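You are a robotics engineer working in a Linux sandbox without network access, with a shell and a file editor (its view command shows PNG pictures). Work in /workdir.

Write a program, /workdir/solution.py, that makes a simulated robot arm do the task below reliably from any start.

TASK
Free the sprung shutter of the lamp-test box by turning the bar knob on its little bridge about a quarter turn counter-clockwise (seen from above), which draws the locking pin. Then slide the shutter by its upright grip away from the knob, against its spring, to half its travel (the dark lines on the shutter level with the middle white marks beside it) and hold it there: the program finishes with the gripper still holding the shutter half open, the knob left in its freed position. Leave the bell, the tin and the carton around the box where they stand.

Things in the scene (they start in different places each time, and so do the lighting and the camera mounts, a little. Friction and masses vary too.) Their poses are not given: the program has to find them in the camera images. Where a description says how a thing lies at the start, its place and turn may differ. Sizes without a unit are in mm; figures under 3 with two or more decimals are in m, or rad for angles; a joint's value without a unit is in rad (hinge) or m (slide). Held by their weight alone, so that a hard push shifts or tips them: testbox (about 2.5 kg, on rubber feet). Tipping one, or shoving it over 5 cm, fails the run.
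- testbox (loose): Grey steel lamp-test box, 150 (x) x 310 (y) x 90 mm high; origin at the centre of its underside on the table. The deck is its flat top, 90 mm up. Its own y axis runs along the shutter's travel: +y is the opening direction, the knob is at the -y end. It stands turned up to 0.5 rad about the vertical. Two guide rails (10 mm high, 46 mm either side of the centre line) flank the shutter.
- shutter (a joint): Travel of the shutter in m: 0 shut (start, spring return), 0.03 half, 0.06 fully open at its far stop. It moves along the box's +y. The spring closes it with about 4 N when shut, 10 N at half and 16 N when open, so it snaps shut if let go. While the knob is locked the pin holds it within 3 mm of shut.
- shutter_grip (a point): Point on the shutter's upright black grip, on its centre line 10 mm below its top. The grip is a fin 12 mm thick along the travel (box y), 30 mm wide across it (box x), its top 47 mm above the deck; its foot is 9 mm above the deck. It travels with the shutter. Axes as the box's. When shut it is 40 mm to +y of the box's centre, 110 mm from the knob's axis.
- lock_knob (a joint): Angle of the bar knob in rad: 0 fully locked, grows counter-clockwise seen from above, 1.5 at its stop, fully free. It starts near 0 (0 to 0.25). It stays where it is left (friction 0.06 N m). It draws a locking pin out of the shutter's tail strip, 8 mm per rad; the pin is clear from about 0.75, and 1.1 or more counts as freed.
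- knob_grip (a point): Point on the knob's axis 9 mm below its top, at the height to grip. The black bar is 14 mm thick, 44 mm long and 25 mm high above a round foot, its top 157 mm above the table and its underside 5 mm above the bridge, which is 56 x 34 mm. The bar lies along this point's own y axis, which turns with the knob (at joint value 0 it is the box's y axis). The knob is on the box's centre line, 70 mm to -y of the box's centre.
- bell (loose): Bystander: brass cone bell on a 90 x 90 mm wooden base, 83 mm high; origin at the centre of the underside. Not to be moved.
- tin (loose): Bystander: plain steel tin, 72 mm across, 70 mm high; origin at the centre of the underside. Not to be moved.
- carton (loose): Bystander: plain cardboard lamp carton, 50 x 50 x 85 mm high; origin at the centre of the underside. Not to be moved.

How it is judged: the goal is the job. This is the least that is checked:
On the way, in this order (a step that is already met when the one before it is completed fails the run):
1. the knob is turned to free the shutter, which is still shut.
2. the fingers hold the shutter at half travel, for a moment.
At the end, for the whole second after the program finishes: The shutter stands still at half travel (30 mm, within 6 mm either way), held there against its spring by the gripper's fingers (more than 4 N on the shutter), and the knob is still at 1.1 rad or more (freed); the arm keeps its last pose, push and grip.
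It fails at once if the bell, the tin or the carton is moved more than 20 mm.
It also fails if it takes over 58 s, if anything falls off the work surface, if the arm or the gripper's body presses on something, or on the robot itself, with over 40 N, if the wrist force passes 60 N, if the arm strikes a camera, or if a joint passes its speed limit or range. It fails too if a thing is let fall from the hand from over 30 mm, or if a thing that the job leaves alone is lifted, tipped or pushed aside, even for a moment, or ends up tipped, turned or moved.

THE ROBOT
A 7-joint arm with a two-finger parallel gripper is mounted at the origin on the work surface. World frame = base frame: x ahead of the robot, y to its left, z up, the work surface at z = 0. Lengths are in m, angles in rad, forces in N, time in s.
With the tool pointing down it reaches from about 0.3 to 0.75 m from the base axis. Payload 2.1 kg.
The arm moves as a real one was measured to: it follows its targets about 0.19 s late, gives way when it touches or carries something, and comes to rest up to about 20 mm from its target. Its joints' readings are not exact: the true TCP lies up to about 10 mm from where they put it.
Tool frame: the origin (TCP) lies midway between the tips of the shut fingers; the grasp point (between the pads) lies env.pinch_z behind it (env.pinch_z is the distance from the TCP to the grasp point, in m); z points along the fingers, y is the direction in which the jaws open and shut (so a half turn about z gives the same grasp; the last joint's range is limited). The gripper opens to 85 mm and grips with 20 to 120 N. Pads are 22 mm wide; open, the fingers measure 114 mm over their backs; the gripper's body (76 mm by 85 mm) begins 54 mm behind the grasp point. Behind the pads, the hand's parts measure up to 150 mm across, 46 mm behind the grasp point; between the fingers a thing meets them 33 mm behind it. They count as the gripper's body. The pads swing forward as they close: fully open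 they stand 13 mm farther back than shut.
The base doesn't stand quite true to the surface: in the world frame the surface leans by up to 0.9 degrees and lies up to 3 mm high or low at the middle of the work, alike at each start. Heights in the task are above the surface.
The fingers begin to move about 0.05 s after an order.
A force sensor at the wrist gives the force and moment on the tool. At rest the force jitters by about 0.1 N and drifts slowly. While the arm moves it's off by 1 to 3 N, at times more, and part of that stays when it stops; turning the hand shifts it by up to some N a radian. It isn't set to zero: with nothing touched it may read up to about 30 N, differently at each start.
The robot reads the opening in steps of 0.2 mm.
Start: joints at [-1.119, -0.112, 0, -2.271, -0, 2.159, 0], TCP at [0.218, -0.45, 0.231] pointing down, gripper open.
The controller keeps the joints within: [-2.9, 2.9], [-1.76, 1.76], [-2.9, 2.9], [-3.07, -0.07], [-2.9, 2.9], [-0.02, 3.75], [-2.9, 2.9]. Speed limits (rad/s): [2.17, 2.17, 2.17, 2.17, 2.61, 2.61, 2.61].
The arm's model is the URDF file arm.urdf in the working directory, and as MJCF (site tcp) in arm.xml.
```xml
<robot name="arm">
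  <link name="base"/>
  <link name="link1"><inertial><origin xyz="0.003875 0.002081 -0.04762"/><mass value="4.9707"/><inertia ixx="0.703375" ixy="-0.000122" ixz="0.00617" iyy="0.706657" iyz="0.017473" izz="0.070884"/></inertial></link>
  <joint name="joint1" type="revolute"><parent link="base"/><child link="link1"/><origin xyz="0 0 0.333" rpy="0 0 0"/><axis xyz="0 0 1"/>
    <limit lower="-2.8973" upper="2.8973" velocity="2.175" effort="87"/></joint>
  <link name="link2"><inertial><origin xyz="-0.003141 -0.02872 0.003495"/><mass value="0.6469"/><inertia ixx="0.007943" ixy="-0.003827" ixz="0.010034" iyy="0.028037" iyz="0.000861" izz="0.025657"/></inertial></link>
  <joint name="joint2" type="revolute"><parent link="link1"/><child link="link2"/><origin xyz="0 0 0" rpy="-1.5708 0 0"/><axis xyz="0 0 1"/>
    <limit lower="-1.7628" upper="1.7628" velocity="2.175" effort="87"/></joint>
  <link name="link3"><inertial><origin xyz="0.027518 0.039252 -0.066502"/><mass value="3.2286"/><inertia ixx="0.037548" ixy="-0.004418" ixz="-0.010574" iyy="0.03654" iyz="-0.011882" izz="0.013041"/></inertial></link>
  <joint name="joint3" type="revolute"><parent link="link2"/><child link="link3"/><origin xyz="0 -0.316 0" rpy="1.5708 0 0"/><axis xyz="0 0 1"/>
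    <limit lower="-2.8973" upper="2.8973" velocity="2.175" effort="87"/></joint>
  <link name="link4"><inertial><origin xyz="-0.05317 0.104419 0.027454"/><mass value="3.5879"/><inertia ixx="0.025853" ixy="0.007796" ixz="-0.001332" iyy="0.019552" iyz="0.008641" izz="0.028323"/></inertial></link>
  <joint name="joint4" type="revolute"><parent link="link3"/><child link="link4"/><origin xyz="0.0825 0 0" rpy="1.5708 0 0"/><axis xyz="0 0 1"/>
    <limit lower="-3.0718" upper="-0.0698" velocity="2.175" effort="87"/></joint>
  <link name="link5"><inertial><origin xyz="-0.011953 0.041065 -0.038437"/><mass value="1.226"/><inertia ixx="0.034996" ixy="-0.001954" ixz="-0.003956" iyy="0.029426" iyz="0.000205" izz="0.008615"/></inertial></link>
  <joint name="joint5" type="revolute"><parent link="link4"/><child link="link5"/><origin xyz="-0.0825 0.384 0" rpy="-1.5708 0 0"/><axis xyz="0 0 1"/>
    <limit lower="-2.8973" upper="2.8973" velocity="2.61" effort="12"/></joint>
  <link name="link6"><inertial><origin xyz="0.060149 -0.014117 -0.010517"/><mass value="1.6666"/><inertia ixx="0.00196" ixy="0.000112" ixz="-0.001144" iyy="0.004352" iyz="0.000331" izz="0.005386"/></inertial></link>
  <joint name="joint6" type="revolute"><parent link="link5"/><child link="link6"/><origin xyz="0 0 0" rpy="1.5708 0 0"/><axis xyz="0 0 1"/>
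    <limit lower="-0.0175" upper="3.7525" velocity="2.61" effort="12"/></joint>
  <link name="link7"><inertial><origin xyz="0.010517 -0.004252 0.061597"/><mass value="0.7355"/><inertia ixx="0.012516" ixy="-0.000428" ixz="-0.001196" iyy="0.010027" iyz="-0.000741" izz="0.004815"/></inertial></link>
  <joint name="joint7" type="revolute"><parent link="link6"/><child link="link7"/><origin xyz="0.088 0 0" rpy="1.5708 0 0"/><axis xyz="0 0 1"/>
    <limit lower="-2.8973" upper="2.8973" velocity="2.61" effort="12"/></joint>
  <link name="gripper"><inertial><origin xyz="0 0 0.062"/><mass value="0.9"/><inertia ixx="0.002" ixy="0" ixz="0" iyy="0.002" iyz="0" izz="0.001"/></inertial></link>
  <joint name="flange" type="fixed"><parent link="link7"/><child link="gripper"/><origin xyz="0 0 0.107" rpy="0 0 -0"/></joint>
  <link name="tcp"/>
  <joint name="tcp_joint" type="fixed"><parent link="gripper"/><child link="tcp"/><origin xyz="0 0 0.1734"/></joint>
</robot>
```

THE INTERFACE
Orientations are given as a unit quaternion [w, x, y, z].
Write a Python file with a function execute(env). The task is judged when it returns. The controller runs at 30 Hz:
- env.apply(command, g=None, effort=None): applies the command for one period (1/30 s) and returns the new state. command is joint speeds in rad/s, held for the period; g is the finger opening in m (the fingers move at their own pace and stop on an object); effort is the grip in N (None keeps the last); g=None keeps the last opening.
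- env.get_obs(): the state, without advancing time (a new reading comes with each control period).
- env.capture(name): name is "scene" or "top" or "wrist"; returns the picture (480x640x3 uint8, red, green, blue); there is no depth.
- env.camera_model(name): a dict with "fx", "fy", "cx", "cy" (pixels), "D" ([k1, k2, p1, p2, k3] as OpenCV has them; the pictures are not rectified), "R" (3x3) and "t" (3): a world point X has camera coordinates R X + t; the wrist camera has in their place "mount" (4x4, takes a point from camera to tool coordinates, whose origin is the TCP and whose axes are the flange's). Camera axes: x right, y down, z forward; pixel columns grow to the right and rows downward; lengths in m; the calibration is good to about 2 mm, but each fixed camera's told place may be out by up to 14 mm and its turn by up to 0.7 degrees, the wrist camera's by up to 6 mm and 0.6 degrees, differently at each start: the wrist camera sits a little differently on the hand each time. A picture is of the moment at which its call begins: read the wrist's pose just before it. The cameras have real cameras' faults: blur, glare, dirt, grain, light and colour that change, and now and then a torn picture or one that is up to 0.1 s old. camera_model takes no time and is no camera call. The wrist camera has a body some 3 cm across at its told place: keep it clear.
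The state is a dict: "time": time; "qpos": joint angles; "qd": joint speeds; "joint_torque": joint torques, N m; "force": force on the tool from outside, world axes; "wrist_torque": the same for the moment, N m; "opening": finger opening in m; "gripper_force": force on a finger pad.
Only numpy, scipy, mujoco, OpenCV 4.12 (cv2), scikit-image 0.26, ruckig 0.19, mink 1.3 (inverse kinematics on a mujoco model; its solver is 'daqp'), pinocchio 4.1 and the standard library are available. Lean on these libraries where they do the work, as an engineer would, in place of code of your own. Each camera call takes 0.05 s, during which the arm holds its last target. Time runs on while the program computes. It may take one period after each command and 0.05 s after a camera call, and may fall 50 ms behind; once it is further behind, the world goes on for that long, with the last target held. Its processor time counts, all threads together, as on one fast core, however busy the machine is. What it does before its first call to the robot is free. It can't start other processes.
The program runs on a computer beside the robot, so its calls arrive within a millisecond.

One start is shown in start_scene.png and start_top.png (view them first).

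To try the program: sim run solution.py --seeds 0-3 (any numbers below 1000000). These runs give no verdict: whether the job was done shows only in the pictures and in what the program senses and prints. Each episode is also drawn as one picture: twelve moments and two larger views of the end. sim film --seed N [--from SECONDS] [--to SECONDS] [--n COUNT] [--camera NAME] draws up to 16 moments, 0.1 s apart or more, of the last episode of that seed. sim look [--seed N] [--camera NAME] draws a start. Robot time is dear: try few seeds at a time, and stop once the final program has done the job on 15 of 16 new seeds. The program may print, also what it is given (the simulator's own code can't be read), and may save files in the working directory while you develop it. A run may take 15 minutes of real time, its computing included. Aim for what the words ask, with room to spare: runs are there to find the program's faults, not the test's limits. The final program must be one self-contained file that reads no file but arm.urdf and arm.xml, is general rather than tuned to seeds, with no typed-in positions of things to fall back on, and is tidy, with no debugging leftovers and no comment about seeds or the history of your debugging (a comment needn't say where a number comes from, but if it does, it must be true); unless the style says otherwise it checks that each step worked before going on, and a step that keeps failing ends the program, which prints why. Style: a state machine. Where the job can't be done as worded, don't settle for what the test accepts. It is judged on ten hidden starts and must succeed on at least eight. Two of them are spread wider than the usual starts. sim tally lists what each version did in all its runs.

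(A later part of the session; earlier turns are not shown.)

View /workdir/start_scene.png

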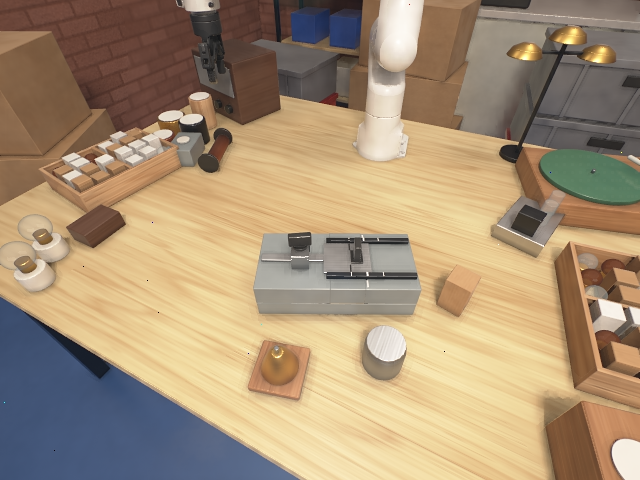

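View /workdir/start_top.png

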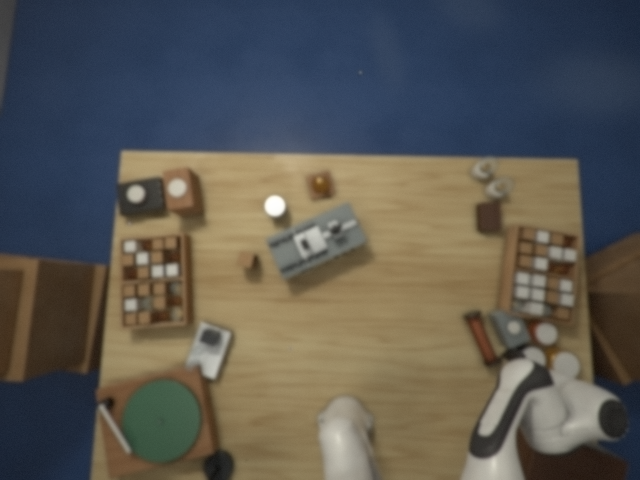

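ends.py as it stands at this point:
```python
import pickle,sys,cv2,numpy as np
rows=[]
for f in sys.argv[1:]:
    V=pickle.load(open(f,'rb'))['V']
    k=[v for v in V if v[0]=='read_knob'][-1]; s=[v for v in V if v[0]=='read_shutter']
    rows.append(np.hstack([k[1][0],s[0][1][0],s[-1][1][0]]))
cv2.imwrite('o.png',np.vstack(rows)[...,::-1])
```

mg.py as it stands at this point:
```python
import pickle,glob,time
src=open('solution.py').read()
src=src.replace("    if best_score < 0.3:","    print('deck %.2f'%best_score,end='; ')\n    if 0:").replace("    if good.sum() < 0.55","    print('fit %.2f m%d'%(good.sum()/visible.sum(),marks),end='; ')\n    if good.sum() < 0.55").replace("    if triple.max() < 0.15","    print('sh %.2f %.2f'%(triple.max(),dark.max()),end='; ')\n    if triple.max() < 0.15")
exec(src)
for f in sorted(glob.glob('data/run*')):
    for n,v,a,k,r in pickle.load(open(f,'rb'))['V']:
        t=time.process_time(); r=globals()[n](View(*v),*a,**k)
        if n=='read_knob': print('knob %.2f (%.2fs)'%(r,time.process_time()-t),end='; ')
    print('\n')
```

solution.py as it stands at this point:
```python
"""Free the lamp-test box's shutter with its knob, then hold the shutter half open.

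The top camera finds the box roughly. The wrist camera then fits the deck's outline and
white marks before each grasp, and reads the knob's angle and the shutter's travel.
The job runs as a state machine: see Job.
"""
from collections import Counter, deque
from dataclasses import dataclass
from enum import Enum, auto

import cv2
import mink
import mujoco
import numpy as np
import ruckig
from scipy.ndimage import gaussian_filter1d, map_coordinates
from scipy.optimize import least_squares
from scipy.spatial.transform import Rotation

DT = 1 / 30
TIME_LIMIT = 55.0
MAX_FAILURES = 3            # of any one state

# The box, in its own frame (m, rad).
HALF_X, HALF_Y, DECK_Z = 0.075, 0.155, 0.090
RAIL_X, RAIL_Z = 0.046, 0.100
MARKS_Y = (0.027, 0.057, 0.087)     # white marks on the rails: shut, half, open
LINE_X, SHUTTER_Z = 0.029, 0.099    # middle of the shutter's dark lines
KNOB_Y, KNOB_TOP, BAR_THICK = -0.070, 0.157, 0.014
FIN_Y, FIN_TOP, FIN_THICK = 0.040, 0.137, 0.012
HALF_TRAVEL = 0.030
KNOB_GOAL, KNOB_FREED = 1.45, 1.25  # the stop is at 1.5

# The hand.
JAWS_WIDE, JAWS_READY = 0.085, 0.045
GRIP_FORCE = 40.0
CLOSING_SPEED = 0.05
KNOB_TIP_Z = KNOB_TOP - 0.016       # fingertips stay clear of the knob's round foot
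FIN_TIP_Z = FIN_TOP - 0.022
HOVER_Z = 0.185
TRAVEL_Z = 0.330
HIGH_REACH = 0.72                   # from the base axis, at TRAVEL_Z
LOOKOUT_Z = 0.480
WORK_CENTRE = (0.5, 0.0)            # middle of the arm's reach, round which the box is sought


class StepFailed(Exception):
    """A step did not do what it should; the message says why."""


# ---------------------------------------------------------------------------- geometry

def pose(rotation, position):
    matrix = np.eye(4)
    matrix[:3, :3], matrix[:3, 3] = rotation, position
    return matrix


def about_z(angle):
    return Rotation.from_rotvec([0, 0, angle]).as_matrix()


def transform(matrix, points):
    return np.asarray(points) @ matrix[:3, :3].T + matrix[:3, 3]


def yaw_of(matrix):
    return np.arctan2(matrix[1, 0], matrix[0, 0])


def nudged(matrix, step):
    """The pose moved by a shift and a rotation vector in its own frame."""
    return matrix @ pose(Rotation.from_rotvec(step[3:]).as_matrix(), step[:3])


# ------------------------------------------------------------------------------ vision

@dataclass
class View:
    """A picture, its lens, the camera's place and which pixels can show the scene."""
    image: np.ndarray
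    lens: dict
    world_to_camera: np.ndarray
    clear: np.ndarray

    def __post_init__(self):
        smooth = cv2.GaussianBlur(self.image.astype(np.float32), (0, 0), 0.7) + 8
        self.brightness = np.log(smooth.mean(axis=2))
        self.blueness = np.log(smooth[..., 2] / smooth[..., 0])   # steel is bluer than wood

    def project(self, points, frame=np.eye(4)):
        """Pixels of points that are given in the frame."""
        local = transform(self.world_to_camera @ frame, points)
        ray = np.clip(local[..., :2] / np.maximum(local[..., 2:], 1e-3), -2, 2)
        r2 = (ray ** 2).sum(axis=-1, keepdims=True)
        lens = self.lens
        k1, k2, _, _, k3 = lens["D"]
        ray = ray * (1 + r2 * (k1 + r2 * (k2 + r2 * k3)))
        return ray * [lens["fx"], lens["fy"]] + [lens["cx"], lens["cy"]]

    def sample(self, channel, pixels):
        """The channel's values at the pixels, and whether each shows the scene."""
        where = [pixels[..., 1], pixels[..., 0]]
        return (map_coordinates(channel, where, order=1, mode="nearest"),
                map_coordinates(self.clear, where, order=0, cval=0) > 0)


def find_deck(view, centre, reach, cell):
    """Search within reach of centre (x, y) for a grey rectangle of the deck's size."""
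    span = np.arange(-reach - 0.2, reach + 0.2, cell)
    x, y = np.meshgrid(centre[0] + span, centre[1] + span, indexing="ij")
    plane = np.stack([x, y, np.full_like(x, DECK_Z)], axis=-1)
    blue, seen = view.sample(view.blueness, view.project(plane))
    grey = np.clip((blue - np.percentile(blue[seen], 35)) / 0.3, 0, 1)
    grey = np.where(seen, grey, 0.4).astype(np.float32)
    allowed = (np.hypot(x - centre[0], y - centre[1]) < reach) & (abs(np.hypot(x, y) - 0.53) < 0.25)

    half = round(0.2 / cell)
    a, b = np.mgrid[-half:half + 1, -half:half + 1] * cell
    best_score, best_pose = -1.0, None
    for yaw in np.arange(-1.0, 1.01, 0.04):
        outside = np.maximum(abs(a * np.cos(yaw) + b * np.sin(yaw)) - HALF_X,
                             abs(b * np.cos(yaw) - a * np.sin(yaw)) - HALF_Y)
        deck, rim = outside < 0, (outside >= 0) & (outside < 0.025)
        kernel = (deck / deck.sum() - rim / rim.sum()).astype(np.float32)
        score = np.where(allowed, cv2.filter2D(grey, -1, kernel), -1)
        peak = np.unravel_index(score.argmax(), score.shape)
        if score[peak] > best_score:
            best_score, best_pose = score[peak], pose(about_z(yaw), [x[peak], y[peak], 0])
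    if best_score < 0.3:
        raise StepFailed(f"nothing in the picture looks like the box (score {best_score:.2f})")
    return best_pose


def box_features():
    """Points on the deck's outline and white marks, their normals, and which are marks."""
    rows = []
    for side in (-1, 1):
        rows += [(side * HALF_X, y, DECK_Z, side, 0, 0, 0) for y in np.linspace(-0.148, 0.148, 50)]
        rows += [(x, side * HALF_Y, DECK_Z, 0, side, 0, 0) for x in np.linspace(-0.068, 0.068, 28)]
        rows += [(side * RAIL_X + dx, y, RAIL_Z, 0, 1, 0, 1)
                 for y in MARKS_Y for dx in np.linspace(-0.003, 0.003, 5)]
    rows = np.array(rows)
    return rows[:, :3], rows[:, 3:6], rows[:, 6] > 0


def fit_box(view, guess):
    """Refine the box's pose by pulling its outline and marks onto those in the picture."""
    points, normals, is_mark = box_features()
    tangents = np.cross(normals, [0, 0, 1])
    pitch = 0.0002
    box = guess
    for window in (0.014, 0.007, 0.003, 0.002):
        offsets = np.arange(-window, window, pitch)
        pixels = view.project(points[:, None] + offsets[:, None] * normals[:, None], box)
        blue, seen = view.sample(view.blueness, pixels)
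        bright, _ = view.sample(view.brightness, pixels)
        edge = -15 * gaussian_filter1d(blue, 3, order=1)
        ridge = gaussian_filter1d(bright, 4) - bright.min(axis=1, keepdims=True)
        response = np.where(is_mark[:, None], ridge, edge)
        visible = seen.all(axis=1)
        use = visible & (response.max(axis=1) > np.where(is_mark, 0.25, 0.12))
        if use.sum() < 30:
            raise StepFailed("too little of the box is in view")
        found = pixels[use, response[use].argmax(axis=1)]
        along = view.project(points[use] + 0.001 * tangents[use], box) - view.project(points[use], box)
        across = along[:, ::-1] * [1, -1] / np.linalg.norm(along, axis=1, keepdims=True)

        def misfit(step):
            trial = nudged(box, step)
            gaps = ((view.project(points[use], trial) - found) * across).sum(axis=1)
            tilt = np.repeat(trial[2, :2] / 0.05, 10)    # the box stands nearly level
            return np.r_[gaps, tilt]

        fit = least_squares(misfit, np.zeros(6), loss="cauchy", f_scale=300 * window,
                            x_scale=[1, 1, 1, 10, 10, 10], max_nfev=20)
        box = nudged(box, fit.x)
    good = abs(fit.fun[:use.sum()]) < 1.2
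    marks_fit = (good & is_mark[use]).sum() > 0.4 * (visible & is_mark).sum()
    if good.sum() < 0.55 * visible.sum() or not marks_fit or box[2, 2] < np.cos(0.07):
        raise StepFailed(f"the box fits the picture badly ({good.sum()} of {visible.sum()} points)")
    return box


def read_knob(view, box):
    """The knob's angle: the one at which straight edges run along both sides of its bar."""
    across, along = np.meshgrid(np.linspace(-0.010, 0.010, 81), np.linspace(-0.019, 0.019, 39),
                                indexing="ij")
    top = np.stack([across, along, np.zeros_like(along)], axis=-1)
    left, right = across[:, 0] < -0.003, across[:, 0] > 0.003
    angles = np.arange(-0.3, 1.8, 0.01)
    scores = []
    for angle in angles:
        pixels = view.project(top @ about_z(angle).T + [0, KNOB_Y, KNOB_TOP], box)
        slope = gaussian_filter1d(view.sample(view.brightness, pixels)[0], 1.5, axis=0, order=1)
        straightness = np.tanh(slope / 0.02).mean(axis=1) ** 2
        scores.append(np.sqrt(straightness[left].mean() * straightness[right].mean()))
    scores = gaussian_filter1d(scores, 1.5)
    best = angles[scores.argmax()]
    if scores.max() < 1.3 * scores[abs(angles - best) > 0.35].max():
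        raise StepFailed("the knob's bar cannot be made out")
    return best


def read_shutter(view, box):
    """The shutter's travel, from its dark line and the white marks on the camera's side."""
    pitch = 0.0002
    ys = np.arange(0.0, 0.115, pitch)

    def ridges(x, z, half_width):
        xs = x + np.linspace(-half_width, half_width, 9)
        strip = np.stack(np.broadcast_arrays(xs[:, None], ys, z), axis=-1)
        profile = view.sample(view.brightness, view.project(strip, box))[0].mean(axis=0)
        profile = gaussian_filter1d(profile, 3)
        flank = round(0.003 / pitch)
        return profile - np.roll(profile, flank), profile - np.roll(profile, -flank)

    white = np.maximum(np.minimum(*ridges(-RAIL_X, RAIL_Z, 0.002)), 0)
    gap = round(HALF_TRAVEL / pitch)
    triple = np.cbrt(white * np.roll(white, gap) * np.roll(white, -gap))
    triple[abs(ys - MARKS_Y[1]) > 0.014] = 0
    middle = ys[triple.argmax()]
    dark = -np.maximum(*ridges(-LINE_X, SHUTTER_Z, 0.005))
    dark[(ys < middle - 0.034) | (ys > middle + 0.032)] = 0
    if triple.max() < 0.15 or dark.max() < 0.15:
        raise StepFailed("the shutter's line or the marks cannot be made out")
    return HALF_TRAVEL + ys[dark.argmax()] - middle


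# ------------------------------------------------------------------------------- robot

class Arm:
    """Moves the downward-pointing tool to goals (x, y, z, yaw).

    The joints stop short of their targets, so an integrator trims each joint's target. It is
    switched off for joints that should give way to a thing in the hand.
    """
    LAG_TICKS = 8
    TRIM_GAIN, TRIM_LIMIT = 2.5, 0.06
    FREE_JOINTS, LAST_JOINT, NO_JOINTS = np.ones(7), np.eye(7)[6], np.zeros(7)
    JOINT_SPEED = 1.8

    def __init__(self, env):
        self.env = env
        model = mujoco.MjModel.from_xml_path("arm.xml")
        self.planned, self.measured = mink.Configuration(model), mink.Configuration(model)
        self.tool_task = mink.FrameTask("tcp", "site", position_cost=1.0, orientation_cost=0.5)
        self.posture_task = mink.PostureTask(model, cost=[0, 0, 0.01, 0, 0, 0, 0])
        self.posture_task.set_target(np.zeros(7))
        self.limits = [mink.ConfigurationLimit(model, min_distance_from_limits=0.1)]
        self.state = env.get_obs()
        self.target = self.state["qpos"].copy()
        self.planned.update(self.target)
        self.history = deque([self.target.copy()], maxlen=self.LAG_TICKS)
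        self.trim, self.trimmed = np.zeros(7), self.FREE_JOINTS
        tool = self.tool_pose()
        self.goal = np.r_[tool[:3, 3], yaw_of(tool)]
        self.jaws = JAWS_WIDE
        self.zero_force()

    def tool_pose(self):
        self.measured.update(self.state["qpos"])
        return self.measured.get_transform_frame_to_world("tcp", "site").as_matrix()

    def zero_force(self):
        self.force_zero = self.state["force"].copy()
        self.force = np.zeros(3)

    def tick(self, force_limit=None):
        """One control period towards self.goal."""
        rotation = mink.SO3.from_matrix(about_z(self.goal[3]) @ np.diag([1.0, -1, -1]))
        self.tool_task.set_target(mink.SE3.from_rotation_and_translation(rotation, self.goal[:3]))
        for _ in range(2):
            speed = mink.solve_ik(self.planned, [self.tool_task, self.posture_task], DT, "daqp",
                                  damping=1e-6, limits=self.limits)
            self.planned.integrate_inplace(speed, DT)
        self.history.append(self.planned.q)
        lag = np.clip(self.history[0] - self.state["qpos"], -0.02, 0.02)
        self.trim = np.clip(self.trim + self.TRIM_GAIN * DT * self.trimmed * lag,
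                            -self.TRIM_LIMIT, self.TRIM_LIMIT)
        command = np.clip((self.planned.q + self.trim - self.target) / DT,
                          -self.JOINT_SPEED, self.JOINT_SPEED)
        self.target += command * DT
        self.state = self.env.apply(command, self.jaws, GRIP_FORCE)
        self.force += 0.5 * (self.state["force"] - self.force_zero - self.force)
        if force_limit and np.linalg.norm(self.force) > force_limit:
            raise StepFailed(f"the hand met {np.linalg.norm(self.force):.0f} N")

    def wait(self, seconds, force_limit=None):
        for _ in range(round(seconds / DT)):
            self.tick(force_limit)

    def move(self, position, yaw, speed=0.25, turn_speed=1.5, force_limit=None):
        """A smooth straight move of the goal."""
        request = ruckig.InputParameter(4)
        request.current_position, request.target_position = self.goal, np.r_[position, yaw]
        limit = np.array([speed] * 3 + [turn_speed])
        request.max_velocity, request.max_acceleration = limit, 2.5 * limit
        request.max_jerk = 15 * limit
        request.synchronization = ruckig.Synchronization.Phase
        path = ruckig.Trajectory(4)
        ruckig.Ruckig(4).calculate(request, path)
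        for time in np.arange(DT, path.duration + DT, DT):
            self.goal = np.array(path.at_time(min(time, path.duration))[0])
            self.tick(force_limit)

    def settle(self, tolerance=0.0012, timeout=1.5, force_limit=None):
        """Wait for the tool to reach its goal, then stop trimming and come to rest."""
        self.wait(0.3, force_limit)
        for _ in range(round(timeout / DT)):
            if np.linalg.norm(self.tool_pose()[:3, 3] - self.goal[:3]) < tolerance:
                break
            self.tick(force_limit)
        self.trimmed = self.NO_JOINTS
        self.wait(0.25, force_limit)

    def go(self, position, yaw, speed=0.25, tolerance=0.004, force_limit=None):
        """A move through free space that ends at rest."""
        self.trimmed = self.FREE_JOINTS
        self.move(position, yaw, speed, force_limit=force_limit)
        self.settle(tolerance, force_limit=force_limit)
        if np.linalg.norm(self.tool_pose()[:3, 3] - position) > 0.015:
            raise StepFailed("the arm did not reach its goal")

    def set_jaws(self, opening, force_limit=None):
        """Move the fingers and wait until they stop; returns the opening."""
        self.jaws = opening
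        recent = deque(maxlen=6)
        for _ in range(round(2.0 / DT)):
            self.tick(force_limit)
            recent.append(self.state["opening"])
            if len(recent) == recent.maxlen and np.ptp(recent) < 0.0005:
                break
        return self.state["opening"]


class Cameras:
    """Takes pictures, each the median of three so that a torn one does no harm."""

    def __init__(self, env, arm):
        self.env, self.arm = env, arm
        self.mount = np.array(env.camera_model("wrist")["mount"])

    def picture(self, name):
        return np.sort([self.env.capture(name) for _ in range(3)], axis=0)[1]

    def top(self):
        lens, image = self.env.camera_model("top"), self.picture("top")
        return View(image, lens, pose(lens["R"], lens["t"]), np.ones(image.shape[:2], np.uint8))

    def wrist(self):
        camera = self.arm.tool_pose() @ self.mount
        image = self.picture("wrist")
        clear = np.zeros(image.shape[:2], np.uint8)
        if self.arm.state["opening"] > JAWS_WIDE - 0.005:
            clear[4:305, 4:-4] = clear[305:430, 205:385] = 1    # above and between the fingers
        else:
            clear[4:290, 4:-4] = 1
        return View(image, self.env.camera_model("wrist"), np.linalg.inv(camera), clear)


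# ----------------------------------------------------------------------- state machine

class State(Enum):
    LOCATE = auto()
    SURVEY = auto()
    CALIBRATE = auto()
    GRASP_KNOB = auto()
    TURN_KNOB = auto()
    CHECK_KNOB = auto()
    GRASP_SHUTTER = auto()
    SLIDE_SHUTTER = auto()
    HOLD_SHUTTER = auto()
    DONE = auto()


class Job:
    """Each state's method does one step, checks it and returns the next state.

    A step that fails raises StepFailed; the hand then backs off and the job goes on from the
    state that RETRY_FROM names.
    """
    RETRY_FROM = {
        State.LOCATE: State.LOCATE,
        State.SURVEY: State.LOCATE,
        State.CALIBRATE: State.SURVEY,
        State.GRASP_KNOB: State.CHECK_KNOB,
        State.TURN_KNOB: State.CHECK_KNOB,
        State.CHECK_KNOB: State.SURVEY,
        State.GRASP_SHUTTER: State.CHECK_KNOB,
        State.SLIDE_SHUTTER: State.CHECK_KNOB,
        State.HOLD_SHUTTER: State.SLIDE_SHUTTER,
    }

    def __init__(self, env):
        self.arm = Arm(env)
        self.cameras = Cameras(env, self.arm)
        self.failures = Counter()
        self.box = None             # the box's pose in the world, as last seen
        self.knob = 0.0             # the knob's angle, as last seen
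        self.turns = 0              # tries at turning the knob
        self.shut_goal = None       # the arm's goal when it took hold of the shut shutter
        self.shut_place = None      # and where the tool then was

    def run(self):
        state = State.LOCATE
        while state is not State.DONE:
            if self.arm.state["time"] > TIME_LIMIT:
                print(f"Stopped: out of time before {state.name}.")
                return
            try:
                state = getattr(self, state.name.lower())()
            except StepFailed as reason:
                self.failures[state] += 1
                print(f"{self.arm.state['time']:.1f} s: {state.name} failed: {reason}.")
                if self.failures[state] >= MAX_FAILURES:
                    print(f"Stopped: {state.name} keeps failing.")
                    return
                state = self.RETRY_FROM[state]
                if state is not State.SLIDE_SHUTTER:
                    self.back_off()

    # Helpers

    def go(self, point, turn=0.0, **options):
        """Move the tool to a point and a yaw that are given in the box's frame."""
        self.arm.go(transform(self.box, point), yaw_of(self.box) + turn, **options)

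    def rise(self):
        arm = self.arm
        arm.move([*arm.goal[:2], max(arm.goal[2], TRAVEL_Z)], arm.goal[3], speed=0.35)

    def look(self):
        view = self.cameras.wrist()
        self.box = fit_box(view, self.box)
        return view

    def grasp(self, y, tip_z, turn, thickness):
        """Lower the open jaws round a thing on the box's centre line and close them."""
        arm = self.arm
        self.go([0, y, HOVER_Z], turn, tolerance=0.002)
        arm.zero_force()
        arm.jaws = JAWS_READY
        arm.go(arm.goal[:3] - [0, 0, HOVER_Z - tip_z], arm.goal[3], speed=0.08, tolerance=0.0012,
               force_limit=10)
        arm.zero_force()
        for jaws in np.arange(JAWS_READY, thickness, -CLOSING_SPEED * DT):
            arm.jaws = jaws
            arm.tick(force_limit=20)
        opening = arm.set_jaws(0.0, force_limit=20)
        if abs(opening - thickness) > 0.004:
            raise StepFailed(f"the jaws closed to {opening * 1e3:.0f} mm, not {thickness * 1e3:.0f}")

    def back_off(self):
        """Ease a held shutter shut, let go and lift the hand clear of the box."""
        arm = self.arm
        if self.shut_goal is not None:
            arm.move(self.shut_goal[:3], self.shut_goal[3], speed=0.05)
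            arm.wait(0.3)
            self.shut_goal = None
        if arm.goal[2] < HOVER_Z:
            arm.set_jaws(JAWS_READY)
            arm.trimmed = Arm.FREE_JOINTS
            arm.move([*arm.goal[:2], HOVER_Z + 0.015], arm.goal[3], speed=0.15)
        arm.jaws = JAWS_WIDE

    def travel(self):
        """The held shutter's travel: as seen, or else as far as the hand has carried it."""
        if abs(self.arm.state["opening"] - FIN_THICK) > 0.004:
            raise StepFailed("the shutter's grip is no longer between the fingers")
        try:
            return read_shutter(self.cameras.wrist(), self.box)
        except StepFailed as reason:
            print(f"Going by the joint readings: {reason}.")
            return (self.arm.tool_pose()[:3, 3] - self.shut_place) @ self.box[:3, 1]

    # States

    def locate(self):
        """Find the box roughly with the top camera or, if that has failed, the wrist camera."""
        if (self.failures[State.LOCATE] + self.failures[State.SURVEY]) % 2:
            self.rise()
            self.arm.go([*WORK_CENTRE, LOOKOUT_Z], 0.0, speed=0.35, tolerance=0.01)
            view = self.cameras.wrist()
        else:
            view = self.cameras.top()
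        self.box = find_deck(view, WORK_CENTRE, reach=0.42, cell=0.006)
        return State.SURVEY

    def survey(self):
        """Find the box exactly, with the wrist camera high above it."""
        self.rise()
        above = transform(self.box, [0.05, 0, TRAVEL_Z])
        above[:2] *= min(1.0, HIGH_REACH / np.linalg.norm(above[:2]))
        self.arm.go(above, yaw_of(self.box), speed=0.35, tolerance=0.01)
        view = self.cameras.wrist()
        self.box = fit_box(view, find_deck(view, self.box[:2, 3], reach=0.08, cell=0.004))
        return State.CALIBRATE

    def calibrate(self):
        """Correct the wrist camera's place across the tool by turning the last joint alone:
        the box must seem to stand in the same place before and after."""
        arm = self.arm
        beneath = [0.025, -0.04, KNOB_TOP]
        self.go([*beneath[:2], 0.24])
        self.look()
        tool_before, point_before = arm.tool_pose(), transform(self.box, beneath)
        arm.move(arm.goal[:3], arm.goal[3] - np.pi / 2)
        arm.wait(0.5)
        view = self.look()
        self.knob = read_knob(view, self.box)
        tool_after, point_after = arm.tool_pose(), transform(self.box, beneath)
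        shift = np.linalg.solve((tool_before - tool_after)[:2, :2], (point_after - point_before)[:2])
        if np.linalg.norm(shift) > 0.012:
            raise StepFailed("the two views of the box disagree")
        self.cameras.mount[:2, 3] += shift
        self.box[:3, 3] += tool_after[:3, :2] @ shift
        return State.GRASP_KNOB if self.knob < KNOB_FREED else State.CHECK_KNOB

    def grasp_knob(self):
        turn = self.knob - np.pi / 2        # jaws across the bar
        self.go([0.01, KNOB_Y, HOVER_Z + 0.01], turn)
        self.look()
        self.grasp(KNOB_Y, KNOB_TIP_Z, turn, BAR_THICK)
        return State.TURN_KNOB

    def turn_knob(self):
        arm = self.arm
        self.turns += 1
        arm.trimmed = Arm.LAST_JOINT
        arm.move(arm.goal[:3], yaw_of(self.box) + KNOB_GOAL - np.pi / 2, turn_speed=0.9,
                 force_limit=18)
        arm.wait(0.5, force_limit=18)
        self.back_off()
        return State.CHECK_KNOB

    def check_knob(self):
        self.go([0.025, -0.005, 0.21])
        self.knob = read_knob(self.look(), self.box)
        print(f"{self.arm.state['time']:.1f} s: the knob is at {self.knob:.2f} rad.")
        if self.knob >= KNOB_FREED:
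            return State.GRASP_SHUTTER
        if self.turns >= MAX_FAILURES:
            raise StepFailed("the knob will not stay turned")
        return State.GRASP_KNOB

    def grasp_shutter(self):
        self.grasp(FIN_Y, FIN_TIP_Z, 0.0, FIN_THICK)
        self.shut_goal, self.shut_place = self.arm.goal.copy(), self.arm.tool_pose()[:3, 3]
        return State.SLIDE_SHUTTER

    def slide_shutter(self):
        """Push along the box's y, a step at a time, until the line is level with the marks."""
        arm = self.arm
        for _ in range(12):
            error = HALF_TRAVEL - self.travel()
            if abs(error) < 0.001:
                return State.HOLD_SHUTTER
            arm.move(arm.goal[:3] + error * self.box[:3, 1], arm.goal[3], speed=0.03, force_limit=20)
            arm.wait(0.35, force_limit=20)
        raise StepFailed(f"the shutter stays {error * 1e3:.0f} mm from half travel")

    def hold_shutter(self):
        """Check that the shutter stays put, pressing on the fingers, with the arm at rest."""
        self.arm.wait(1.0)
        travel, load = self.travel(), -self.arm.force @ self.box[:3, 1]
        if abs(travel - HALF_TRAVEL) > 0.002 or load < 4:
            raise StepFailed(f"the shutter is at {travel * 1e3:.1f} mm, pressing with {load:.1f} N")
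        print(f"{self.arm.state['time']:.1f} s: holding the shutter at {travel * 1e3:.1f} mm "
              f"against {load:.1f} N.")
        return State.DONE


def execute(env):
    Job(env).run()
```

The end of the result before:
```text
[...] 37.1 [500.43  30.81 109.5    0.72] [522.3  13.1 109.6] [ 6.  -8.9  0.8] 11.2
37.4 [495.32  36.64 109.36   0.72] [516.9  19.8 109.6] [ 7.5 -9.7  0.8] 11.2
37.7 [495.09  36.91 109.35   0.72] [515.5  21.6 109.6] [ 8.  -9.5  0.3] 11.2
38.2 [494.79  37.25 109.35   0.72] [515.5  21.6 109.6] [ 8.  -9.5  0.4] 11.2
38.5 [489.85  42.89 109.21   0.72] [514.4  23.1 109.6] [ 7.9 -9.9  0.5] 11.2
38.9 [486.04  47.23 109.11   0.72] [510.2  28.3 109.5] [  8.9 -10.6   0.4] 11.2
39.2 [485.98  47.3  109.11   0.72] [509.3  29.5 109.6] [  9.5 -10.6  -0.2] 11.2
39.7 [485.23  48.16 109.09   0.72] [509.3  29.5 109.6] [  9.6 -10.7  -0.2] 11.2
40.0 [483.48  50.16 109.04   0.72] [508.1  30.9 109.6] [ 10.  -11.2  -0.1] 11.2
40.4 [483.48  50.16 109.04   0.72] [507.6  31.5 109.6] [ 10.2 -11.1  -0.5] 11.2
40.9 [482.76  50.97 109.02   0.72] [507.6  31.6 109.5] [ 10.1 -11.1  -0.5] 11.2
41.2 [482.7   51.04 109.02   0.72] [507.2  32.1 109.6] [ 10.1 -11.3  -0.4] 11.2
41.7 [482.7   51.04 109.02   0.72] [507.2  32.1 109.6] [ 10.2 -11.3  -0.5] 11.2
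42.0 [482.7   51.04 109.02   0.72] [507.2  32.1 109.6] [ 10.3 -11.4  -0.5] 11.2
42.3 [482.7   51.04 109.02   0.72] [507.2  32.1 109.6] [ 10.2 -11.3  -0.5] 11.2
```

```bash
cd /workdir; python3 ends.py data/run*
```

View /workdir/o.png

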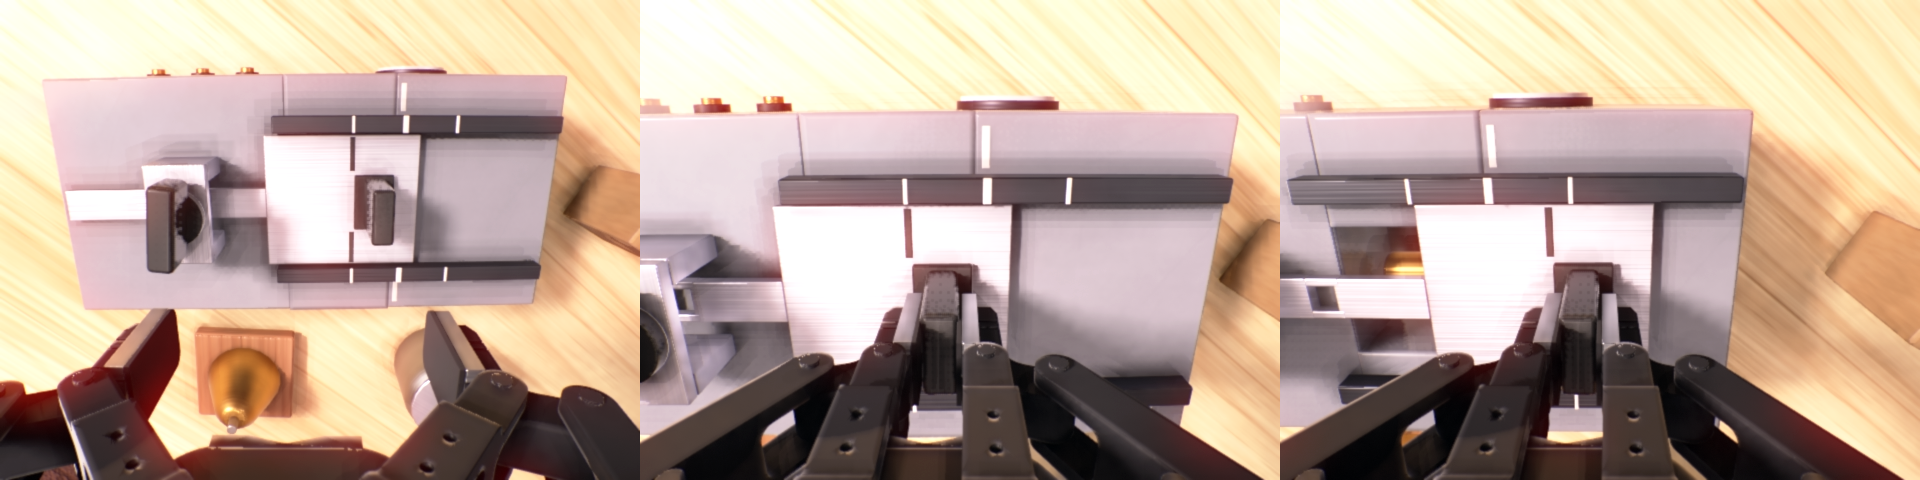

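```bash
cd /workdir; python3 mg.py; python3 - <<'E'
import pickle,glob
from solution import *
n,v,a,k,r=[x for x in pickle.load(open(glob.glob('data/run*')[0],'rb'))['V'] if x[0]=='read_shutter'][0]
v=View(*v); ys=np.arange(.018,.08,.001)
for x in (-.034,-.029,-.024,-.046): print(x,np.exp(v.sample(v.brightness,v.project(np.c_[0*ys+x,ys,0*ys+.099],a[0]))[0]).astype(int))
E
```

```text
deck 0.77; deck 0.73; -0.034 [262 262 262 262 262 262 262 262 262 262 260 160 123 128 244 262 262 262
 262 262 262 261 261 261 261 261 260 260 260 259 259 259 258 257 257 257
 256 256 256 255 254 254 253 253 253 252 251 250 249 249 248 239 106  62
  67  83 143 161 168 172 173 176]
-0.029 [263 263 263 263 263 263 263 263 263 263 261 175 138 137 245 262 263 263
 263 263 263 263 263 263 263 263 263 262 262 262 262 262 262 262 262 262
 262 262 262 261 261 261 261 261 260 260 260 259 259 258 258 248 129  84
  87  96 153 188 193 203 204 205]
-0.024 [263 263 263 263 263 263 263 263 263 263 261 182 141 143 246 262 263 263
 263 263 263 263 263 263 263 263 263 263 263 263 263 263 263 263 262 262
 262 262 262 262 262 262 262 262 262 261 261 261 261 261 260 254 137  89
  91  98 155 189 195 203 206 208]
-0.046 [125 124 124 123 123 122 122 122 121 121 130 250 234 120 114 115 114 114
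 113 113 112 112 111 110 110 109 109 109 108 108 107 107 106 106 106 106
 106 105 105 105 120 252 262 261 158  99  99  99  99  99  98  97  96  95
  94  93  92  92  91  91  90  90]
Traceback (most recent call last):
  File "/workdir/mg.py", line 7, in <module>
    t=time.process_time(); r=globals()[n](View(*v),*a,**k)
                             ~~~~~~~~~~~~^^^^^^^^^^^^^^^^^
  File "<string>", line 181, in fit_box
NameError: name 'marks' is not defined. Did you mean: 'vars'?
```

```bash
cd /workdir; python3 - <<'E'
s=open('solution.py').read()
def rep(a,b):
    global s
    assert a in s,a
    s=s.replace(a,b)
rep('''def read_shutter(view, box):
    """The shutter's travel, from its dark line and the white marks on the camera's side."""''','''def read_shutter(view, box, expected):
    """The shutter's travel, from its dark line and the white marks on the camera's side.

    The line is sought only near the expected travel, as shadows elsewhere can look like it.
    """''')
rep('''    middle = ys[triple.argmax()]
''','''    travels = HALF_TRAVEL + ys - ys[triple.argmax()]
''')
rep("dark[(ys < middle - 0.034) | (ys > middle + 0.032)] = 0","dark[abs(travels - expected) > 0.005] = 0")
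rep("return HALF_TRAVEL + ys[dark.argmax()] - middle","return travels[dark.argmax()]")
rep('''        try:
            return read_shutter(self.cameras.wrist(), self.box)
''','''        carried = (self.arm.tool_pose()[:3, 3] - self.shut_place) @ self.box[:3, 1]
        try:
            return read_shutter(self.cameras.wrist(), self.box, carried)
''')
rep("            return (self.arm.tool_pose()[:3, 3] - self.shut_place) @ self.box[:3, 1]","            return carried")
rep('''speed=0.03, force_limit=20)
            arm.wait(0.35, force_limit=20)''','''speed=0.03,
                     force_limit=SLIDE_FORCE_LIMIT)
            arm.wait(0.35, force_limit=SLIDE_FORCE_LIMIT)''')
rep("or load < 4:","or abs(load - HALF_LOAD) > 3.5:")
rep("HALF_TRAVEL = 0.030\n","HALF_TRAVEL, HALF_LOAD = 0.030, 10.0\n")
rep("# The box, in its own frame (m, rad).","# The box, in its own frame (m, rad, N).")
rep("CLOSING_SPEED = 0.05\n","CLOSING_SPEED = 0.05\nSLIDE_FORCE_LIMIT = 15.0            # a harder push may drag the whole box\n")
open('solution.py','w').write(s)
m=open('mg.py').read().replace("marks),end","(good&is_mark[use]).sum()),end").replace("        t=time","        if n=='read_shutter': a=a+[float(r)%.042 if .041<r<.043 and 0 else (0. if .041<r<.043 else float(r))] if r is not None else None\n        if a is None: continue\n        t=time").replace("    print('\\n')","        if n=='read_shutter': print('-> %.4f'%r,end='; ')\n    print('\\n')").replace("sorted(glob.glob('data/run*'))","glob.glob('data/run*')+glob.glob('old/run*')[:1]")
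open('mg.py','w').write(m)
E
python3 mg.py
```

```text
deck 0.77; deck 0.73; fit 0.86 m30; fit 0.81 m28; fit 0.91 m30; knob 0.12 (0.10s); fit 0.80 m15; fit 0.69 m25; knob 1.46 (0.10s); sh 0.70 0.63; -> 0.0002; sh 0.68 0.60; -> -0.0000; sh 0.69 0.63; -> 0.0002; sh 0.70 0.63; -> 0.0000; sh 0.73 0.63; -> 0.0000; 

deck 0.73; deck 0.89; fit 0.97 m30; fit 0.92 m30; fit 1.00 m30; knob 0.22 (0.09s); fit 1.00 m15; fit 0.95 m30; knob 1.46 (0.09s); sh 0.85 1.13; -> -0.0000; sh 0.78 1.00; -> 0.0094; sh 0.79 1.11; -> 0.0240; sh 0.78 1.11; -> 0.0286; sh 0.79 1.13; -> 0.0294; sh 0.78 1.12; -> 0.0294;
```

```bash
cd /workdir; cat > stress.py <<'E'
import pickle,glob
from solution import *
rng=np.random.default_rng(0)
for f in glob.glob('data/run*')+sorted(glob.glob('old/run*')):
  V=pickle.load(open(f,'rb'))['V']
  for gain in (.35,1.15,1.3,1.6):
    out=[]
    for n,v,a,k,r in V:
        if n=='read_shutter': continue
        im=np.clip(v[0]*gain+rng.normal(0,2,v[0].shape),0,255).astype('u1')
        try:
            q=globals()[n](View(im,*v[1:]),*a,**k)
            out.append('k%.2f'%abs(q-r) if n=='read_knob' else n[:3]+'%.1f'%(1e3*np.linalg.norm(transform(q,[0,-.07,.14])-transform(r,[0,-.07,.14]))))
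        except StepFailed as e: out.append('FAIL:'+str(e)[-22:])
    print(f[-14:],gain,*out)
E
python3 stress.py
```

```text
un_540_-20.pkl 0.35 fin0.0 fin0.0 fit0.4 fit0.2 fit0.3 k0.00 fit0.3 fit0.2 k0.01
un_540_-20.pkl 1.15 fin0.0 fin6.4 fit3.5 fit3.9 fit0.9 k0.00 fit1.4 fit0.9 k0.00
un_540_-20.pkl 1.3 fin0.0 FAIL:e the box (score 0.23) fit3.3 fit3.5 fit1.8 k0.00 fit1.7 FAIL:dly (79 of 156 points) k0.00
un_540_-20.pkl 1.6 fin8.1 FAIL:e the box (score 0.02) FAIL:dly (91 of 186 points) FAIL:dly (89 of 186 points) FAIL:dly (72 of 131 points) k0.00 FAIL:adly (41 of 95 points) FAIL:dly (56 of 154 points) k0.00
run_462_94.pkl 0.35 fin0.0 fin0.0 fit0.2 fit0.2 fit0.1 k0.00 fit0.1 fit0.1 k0.00
run_462_94.pkl 1.15 fin0.0 fin0.0 fit0.2 fit0.0 fit0.2 k0.00 fit0.1 fit0.1 k0.00
run_462_94.pkl 1.3 fin0.0 fin0.0 fit0.1 fit0.1 fit0.1 k0.00 fit0.1 fit0.1 k0.00
run_462_94.pkl 1.6 fin0.0 fin0.0 fit0.2 fit0.3 fit0.2 k0.00 fit0.2 fit0.4 k0.00
un_516_100.pkl 0.35 fin0.0 fin0.0 fit0.3 fit0.2 fit0.2 k0.00 fit0.7 fit0.2 k0.00
un_516_100.pkl 1.15 fin0.0 fin0.0 fit0.2 fit0.1 fit0.1 k0.00 fit0.1 fit0.2 k0.00
un_516_100.pkl 1.3 fin0.0 fin0.0 fit0.1 fit0.2 fit0.1 k0.00 fit0.0 fit0.3 k0.00
un_516_100.pkl 1.6 fin0.0 fin0.0 fit0.3 fit0.4 fit0.2 k0.00 fit0.0 fit0.5 k0.00
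un_564_202.pkl 0.35 fin8.5 fin0.0 fit0.3 fit0.1 fit0.4 k0.00 fit0.1 fit0.1 k0.00
un_564_202.pkl 1.15 fin0.0 fin0.0 fit0.1 fit0.1 fit0.1 k0.00 fit0.1 fit0.1 k0.00
un_564_202.pkl 1.3 fin0.0 fin0.0 fit0.1 fit0.1 fit0.1 k0.00 fit0.1 fit0.1 k0.00
un_564_202.pkl 1.6 fin0.0 fin0.0 fit1.0 fit0.9 fit0.8 k0.00 fit0.7 fit0.7 k0.00
un_600_-38.pkl 0.35 fin0.0 fin0.0 fit0.2 fit0.2 fit0.0 k0.00 fit0.1 fit0.2 k0.00
un_600_-38.pkl 1.15 fin0.0 fin0.0 fit0.1 fit0.1 fit0.1 k0.00 fit0.0 fit0.1 k0.00
un_600_-38.pkl 1.3 fin0.0 fin0.0 fit0.1 fit0.1 fit0.1 k0.00 fit0.1 fit0.1 k0.00
un_600_-38.pkl 1.6 fin0.0 fin0.0 fit0.1 fit0.2 fit0.2 k0.00 fit0.3 fit0.3 k0.00
n_624_-104.pkl 0.35 fin0.0 fin0.0 fit0.2 fit0.3 fit0.2 k0.20 fit0.2 fit0.1 k0.00
n_624_-104.pkl 1.15 fin0.0 fin0.0 fit0.0 fit0.1 fit0.1 k0.20 fit0.2 fit0.2 k0.00
n_624_-104.pkl 1.3 fin0.0 fin4.0 fit0.2 fit0.3 fit0.4 k0.20 fit0.4 fit0.7 k0.00
n_624_-104.pkl 1.6 fin0.0 fin0.0 fit1.6 fit1.3 fit1.2 k0.20 fit1.1 fit1.2 k0.00
```

```bash
cd /workdir; sim run solution.py --seeds 214 | grep -v "drawn\|printed"; sim run solution.py --seeds 300-307 | grep -v "drawn\|printed"
```

```text
seed 214: ran (34.23 s, 0.42 s of it while the program computed)
  peaks (forces smoothed over 0.04 s; joint_speed as a share of its limit): {'wrist_N': 10.44, 'joint_speed': 0.57}
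    20.2 s: the knob is at 1.46 rad.
    32.8 s: holding the shutter at 29.4 mm against 10.7 N.
1 run
seed 300: ran (33.52 s, 0.42 s of it while the program computed)
  peaks (forces smoothed over 0.04 s; joint_speed as a share of its limit): {'wrist_N': 10.6, 'joint_speed': 0.57}
    19.6 s: the knob is at 1.47 rad.
    32.1 s: holding the shutter at 29.4 mm against 10.9 N.
seed 301: ran (34.77 s, 0.43 s of it while the program computed)
  peaks (forces smoothed over 0.04 s; joint_speed as a share of its limit): {'wrist_N': 10.35, 'joint_speed': 0.57}
    19.8 s: the knob is at 1.45 rad.
    33.3 s: holding the shutter at 29.6 mm against 10.2 N.
seed 302: ran (33.99 s, 0.42 s of it while the program computed)
  peaks (forces smoothed over 0.04 s; joint_speed as a share of its limit): {'wrist_N': 11.76, 'joint_speed': 0.59}
    20.0 s: the knob is at 1.46 rad.
    32.5 s: holding the shutter at 29.4 mm against 10.2 N.
seed 303: ran (34.58 s, 0.42 s of it while the program computed)
  peaks (forces smoothed over 0.04 s; joint_speed as a share of its limit): {'wrist_N': 12.3, 'joint_speed': 0.57}
    19.4 s: the knob is at 1.46 rad.
    33.1 s: holding the shutter at 29.4 mm against 10.8 N.
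seed 304: ran (33.34 s, 0.44 s of it while the program computed)
  peaks (forces smoothed over 0.04 s; joint_speed as a share of its limit): {'wrist_N': 10.52, 'joint_speed': 0.57}
    19.7 s: the knob is at 1.45 rad.
    31.9 s: holding the shutter at 29.6 mm against 9.9 N.
seed 305: ran (33.87 s, 0.43 s of it while the program computed)
  peaks (forces smoothed over 0.04 s; joint_speed as a share of its limit): {'wrist_N': 10.56, 'joint_speed': 0.57}
    19.9 s: the knob is at 1.47 rad.
    32.4 s: holding the shutter at 29.4 mm against 10.9 N.
seed 306: ran (34.53 s, 0.42 s of it while the program computed)
  peaks (forces smoothed over 0.04 s; joint_speed as a share of its limit): {'wrist_N': 11.44, 'joint_speed': 0.57}
    19.6 s: the knob is at 1.46 rad.
    33.1 s: holding the shutter at 29.6 mm against 10.1 N.
seed 307: ran (35.63 s, 0.43 s of it while the program computed)
  peaks (forces smoothed over 0.04 s; joint_speed as a share of its limit): {'wrist_N': 12.72, 'joint_speed': 0.57}
    20.4 s: the knob is at 1.47 rad.
    34.2 s: holding the shutter at 29.4 mm against 10.1 N.
8 run
```

```bash
cd /workdir; sim run solution.py --seeds 308-315 | grep -v "drawn\|printed"; python3 - <<'E'
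import cv2,glob,numpy as np,os
I=[cv2.imread(max(glob.glob('pics/film_*_%d.png'%s),key=os.path.getmtime)) for s in [*range(300,316),214]]
W=[cv2.resize(i[675:,:600],(320,240),interpolation=cv2.INTER_AREA) for i in I]; W.append(0*W[0])
cv2.imwrite('o0.png',np.vstack([np.hstack(W[k:k+6]) for k in range(0,18,6)]))
P=[cv2.resize(np.hstack([i[50:215,50:240],i[500:665,950:1140]]),None,fx=1.25,fy=1.25) for i in I]
cv2.imwrite('o1.png',np.vstack([np.hstack(P[k:k+4]) for k in range(0,16,4)]))
E
sim tally | tail -3; python3 -m pyflakes solution.py 2>&1 | head; grep -n -i "seed\|debug\|pickle\|open(" solution.py
```

View /workdir/o0.png

View /workdir/o1.png

```text
seed 308: ran (33.52 s, 0.42 s of it while the program computed)
  peaks (forces smoothed over 0.04 s; joint_speed as a share of its limit): {'wrist_N': 10.61, 'joint_speed': 0.57}
    19.6 s: the knob is at 1.46 rad.
    32.1 s: holding the shutter at 29.4 mm against 10.8 N.
seed 309: ran (33.93 s, 0.42 s of it while the program computed)
  peaks (forces smoothed over 0.04 s; joint_speed as a share of its limit): {'wrist_N': 10.8, 'joint_speed': 0.57}
    20.1 s: the knob is at 1.46 rad.
    32.5 s: holding the shutter at 29.4 mm against 10.3 N.
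seed 310: ran (35.03 s, 0.43 s of it while the program computed)
  peaks (forces smoothed over 0.04 s; joint_speed as a share of its limit): {'wrist_N': 10.33, 'joint_speed': 0.57}
    20.0 s: the knob is at 1.46 rad.
    33.6 s: holding the shutter at 29.4 mm against 10.2 N.
seed 311: ran (34.6 s, 0.43 s of it while the program computed)
  peaks (forces smoothed over 0.04 s; joint_speed as a share of its limit): {'wrist_N': 10.86, 'joint_speed': 0.57}
    19.9 s: the knob is at 1.45 rad.
    33.1 s: holding the shutter at 29.4 mm against 10.4 N.
seed 312: ran (32.25 s, 0.45 s of it while the program computed)
  peaks (forces smoothed over 0.04 s; joint_speed as a share of its limit): {'wrist_N': 10.63, 'joint_speed': 0.57}
    19.2 s: the knob is at 1.46 rad.
    30.8 s: holding the shutter at 29.6 mm against 10.1 N.
seed 313: ran (35.67 s, 0.42 s of it while the program computed)
  peaks (forces smoothed over 0.04 s; joint_speed as a share of its limit): {'wrist_N': 10.73, 'joint_speed': 0.57}
    20.4 s: the knob is at 1.47 rad.
    34.2 s: holding the shutter at 29.6 mm against 10.3 N.
seed 314: ran (33.47 s, 0.43 s of it while the program computed)
  peaks (forces smoothed over 0.04 s; joint_speed as a share of its limit): {'wrist_N': 10.81, 'joint_speed': 0.57}
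    19.5 s: the knob is at 1.46 rad.
    32.0 s: holding the shutter at 29.2 mm against 10.8 N.
seed 315: ran (34.37 s, 0.43 s of it while the program computed)
  peaks (forces smoothed over 0.04 s; joint_speed as a share of its limit): {'wrist_N': 10.39, 'joint_speed': 0.59}
    20.2 s: the knob is at 1.46 rad.
    32.9 s: holding the shutter at 29.2 mm against 10.0 N.
8 run
version 10, solution.py: 16 runs, on seeds 200-215; peak wrist force 20 N, highest fall 0 mm, largest shift of a thing to be left alone 0 mm
version 11, dbg.py: 1 runs, on seeds 214; peak wrist force 20 N, highest fall 0 mm, largest shift of a thing to be left alone 0 mm
version 12, solution.py as it stands: 17 runs, on seeds 214,300-315; peak wrist force 13 N, highest fall 0 mm, largest shift of a thing to be left alone 0 mm
```

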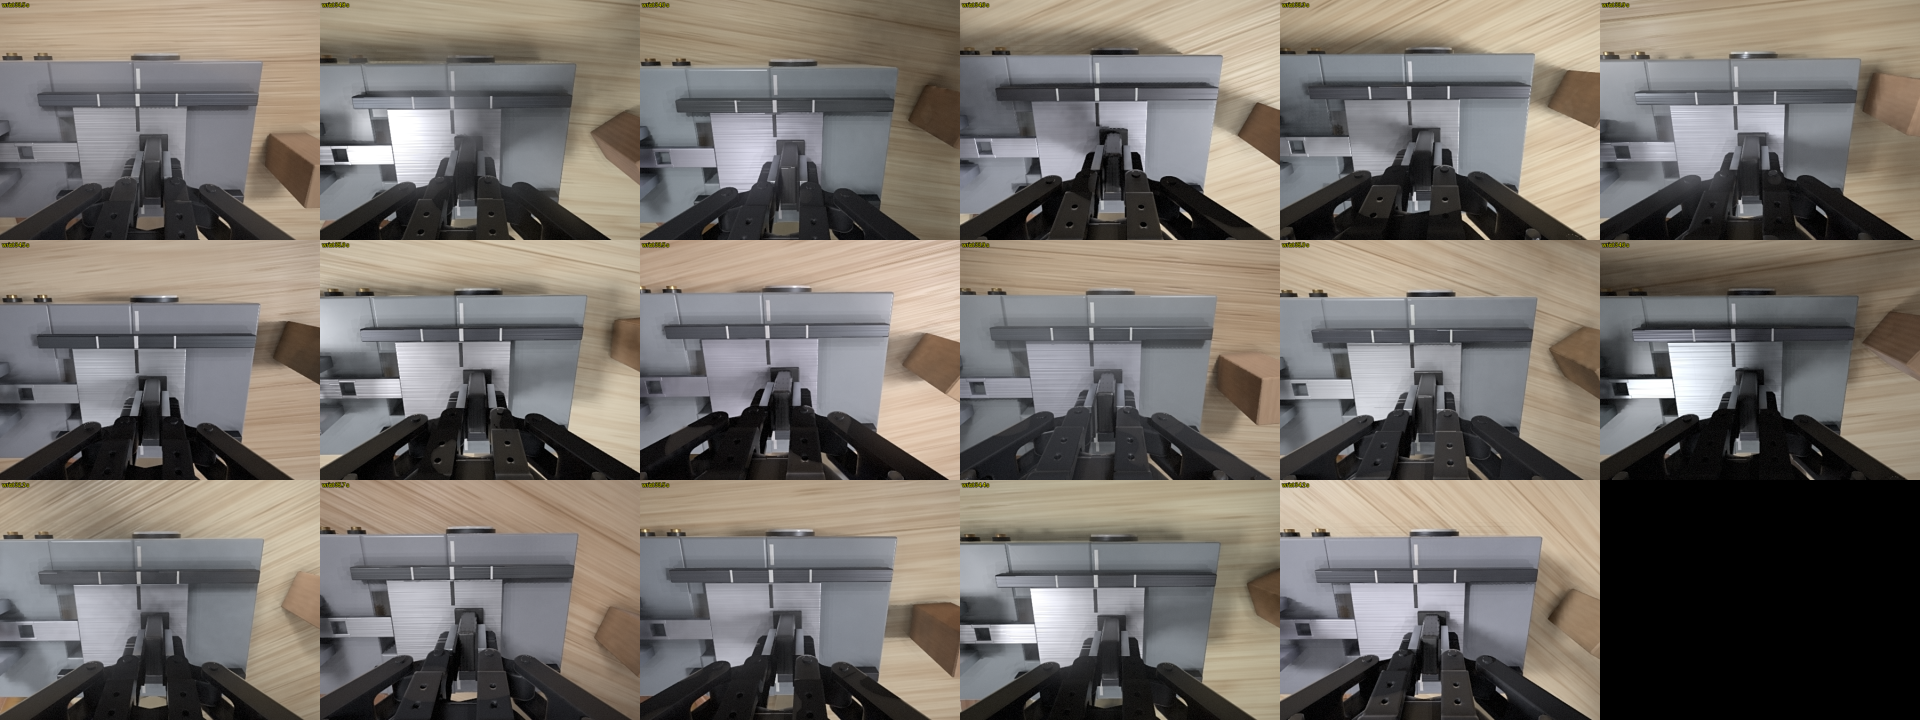

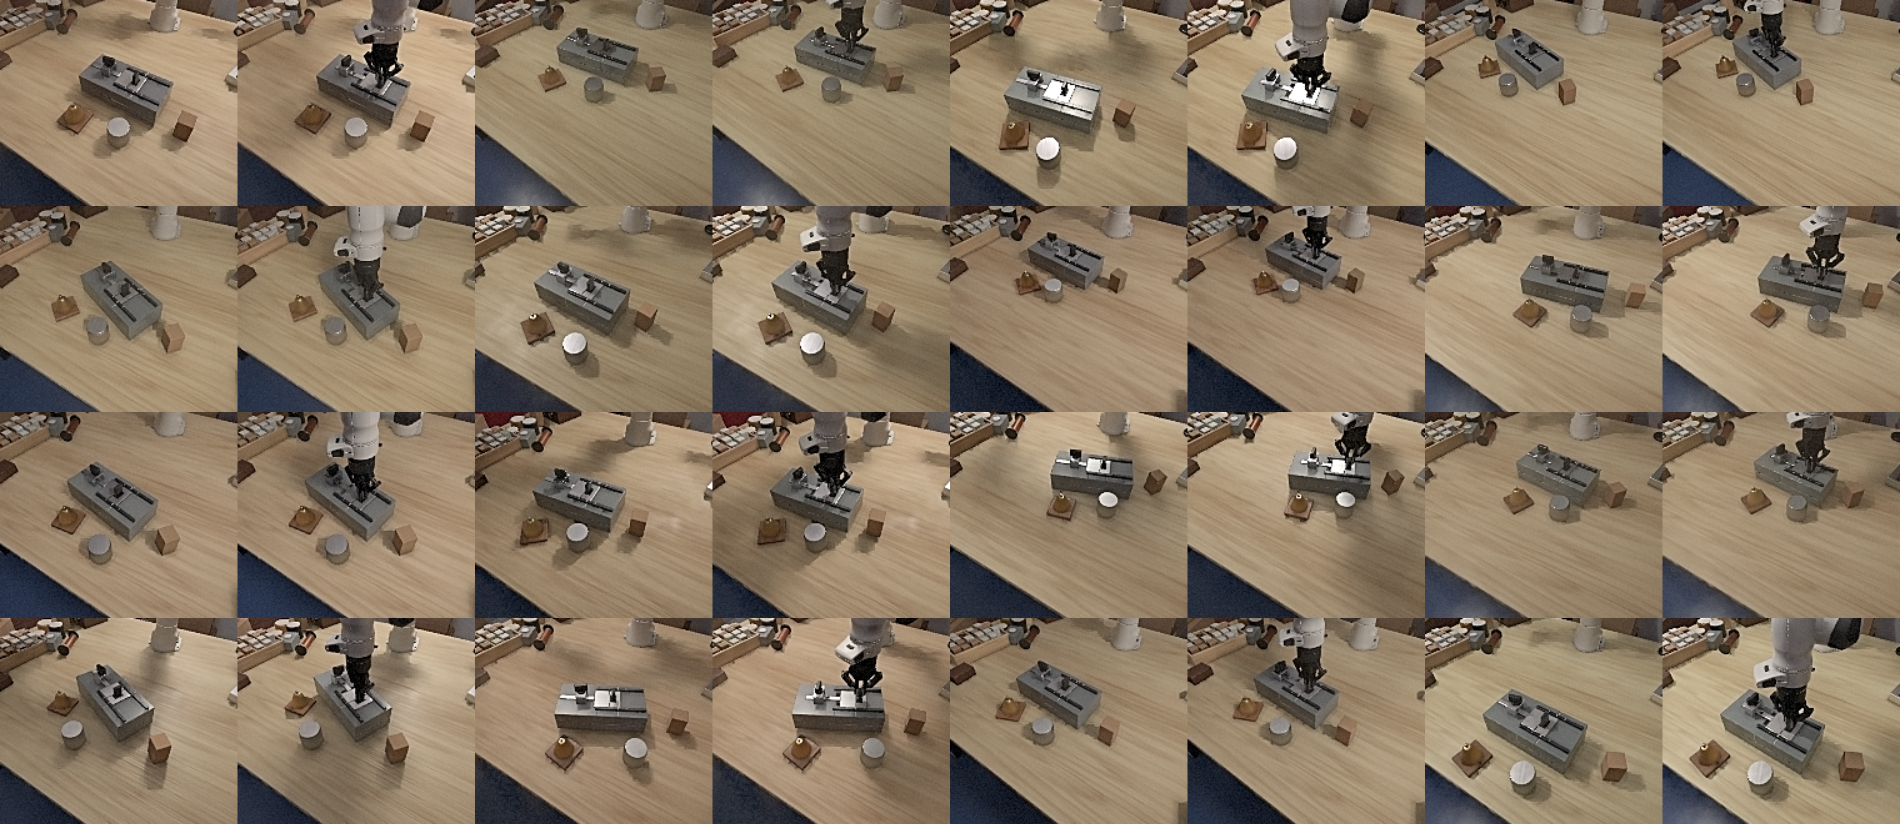

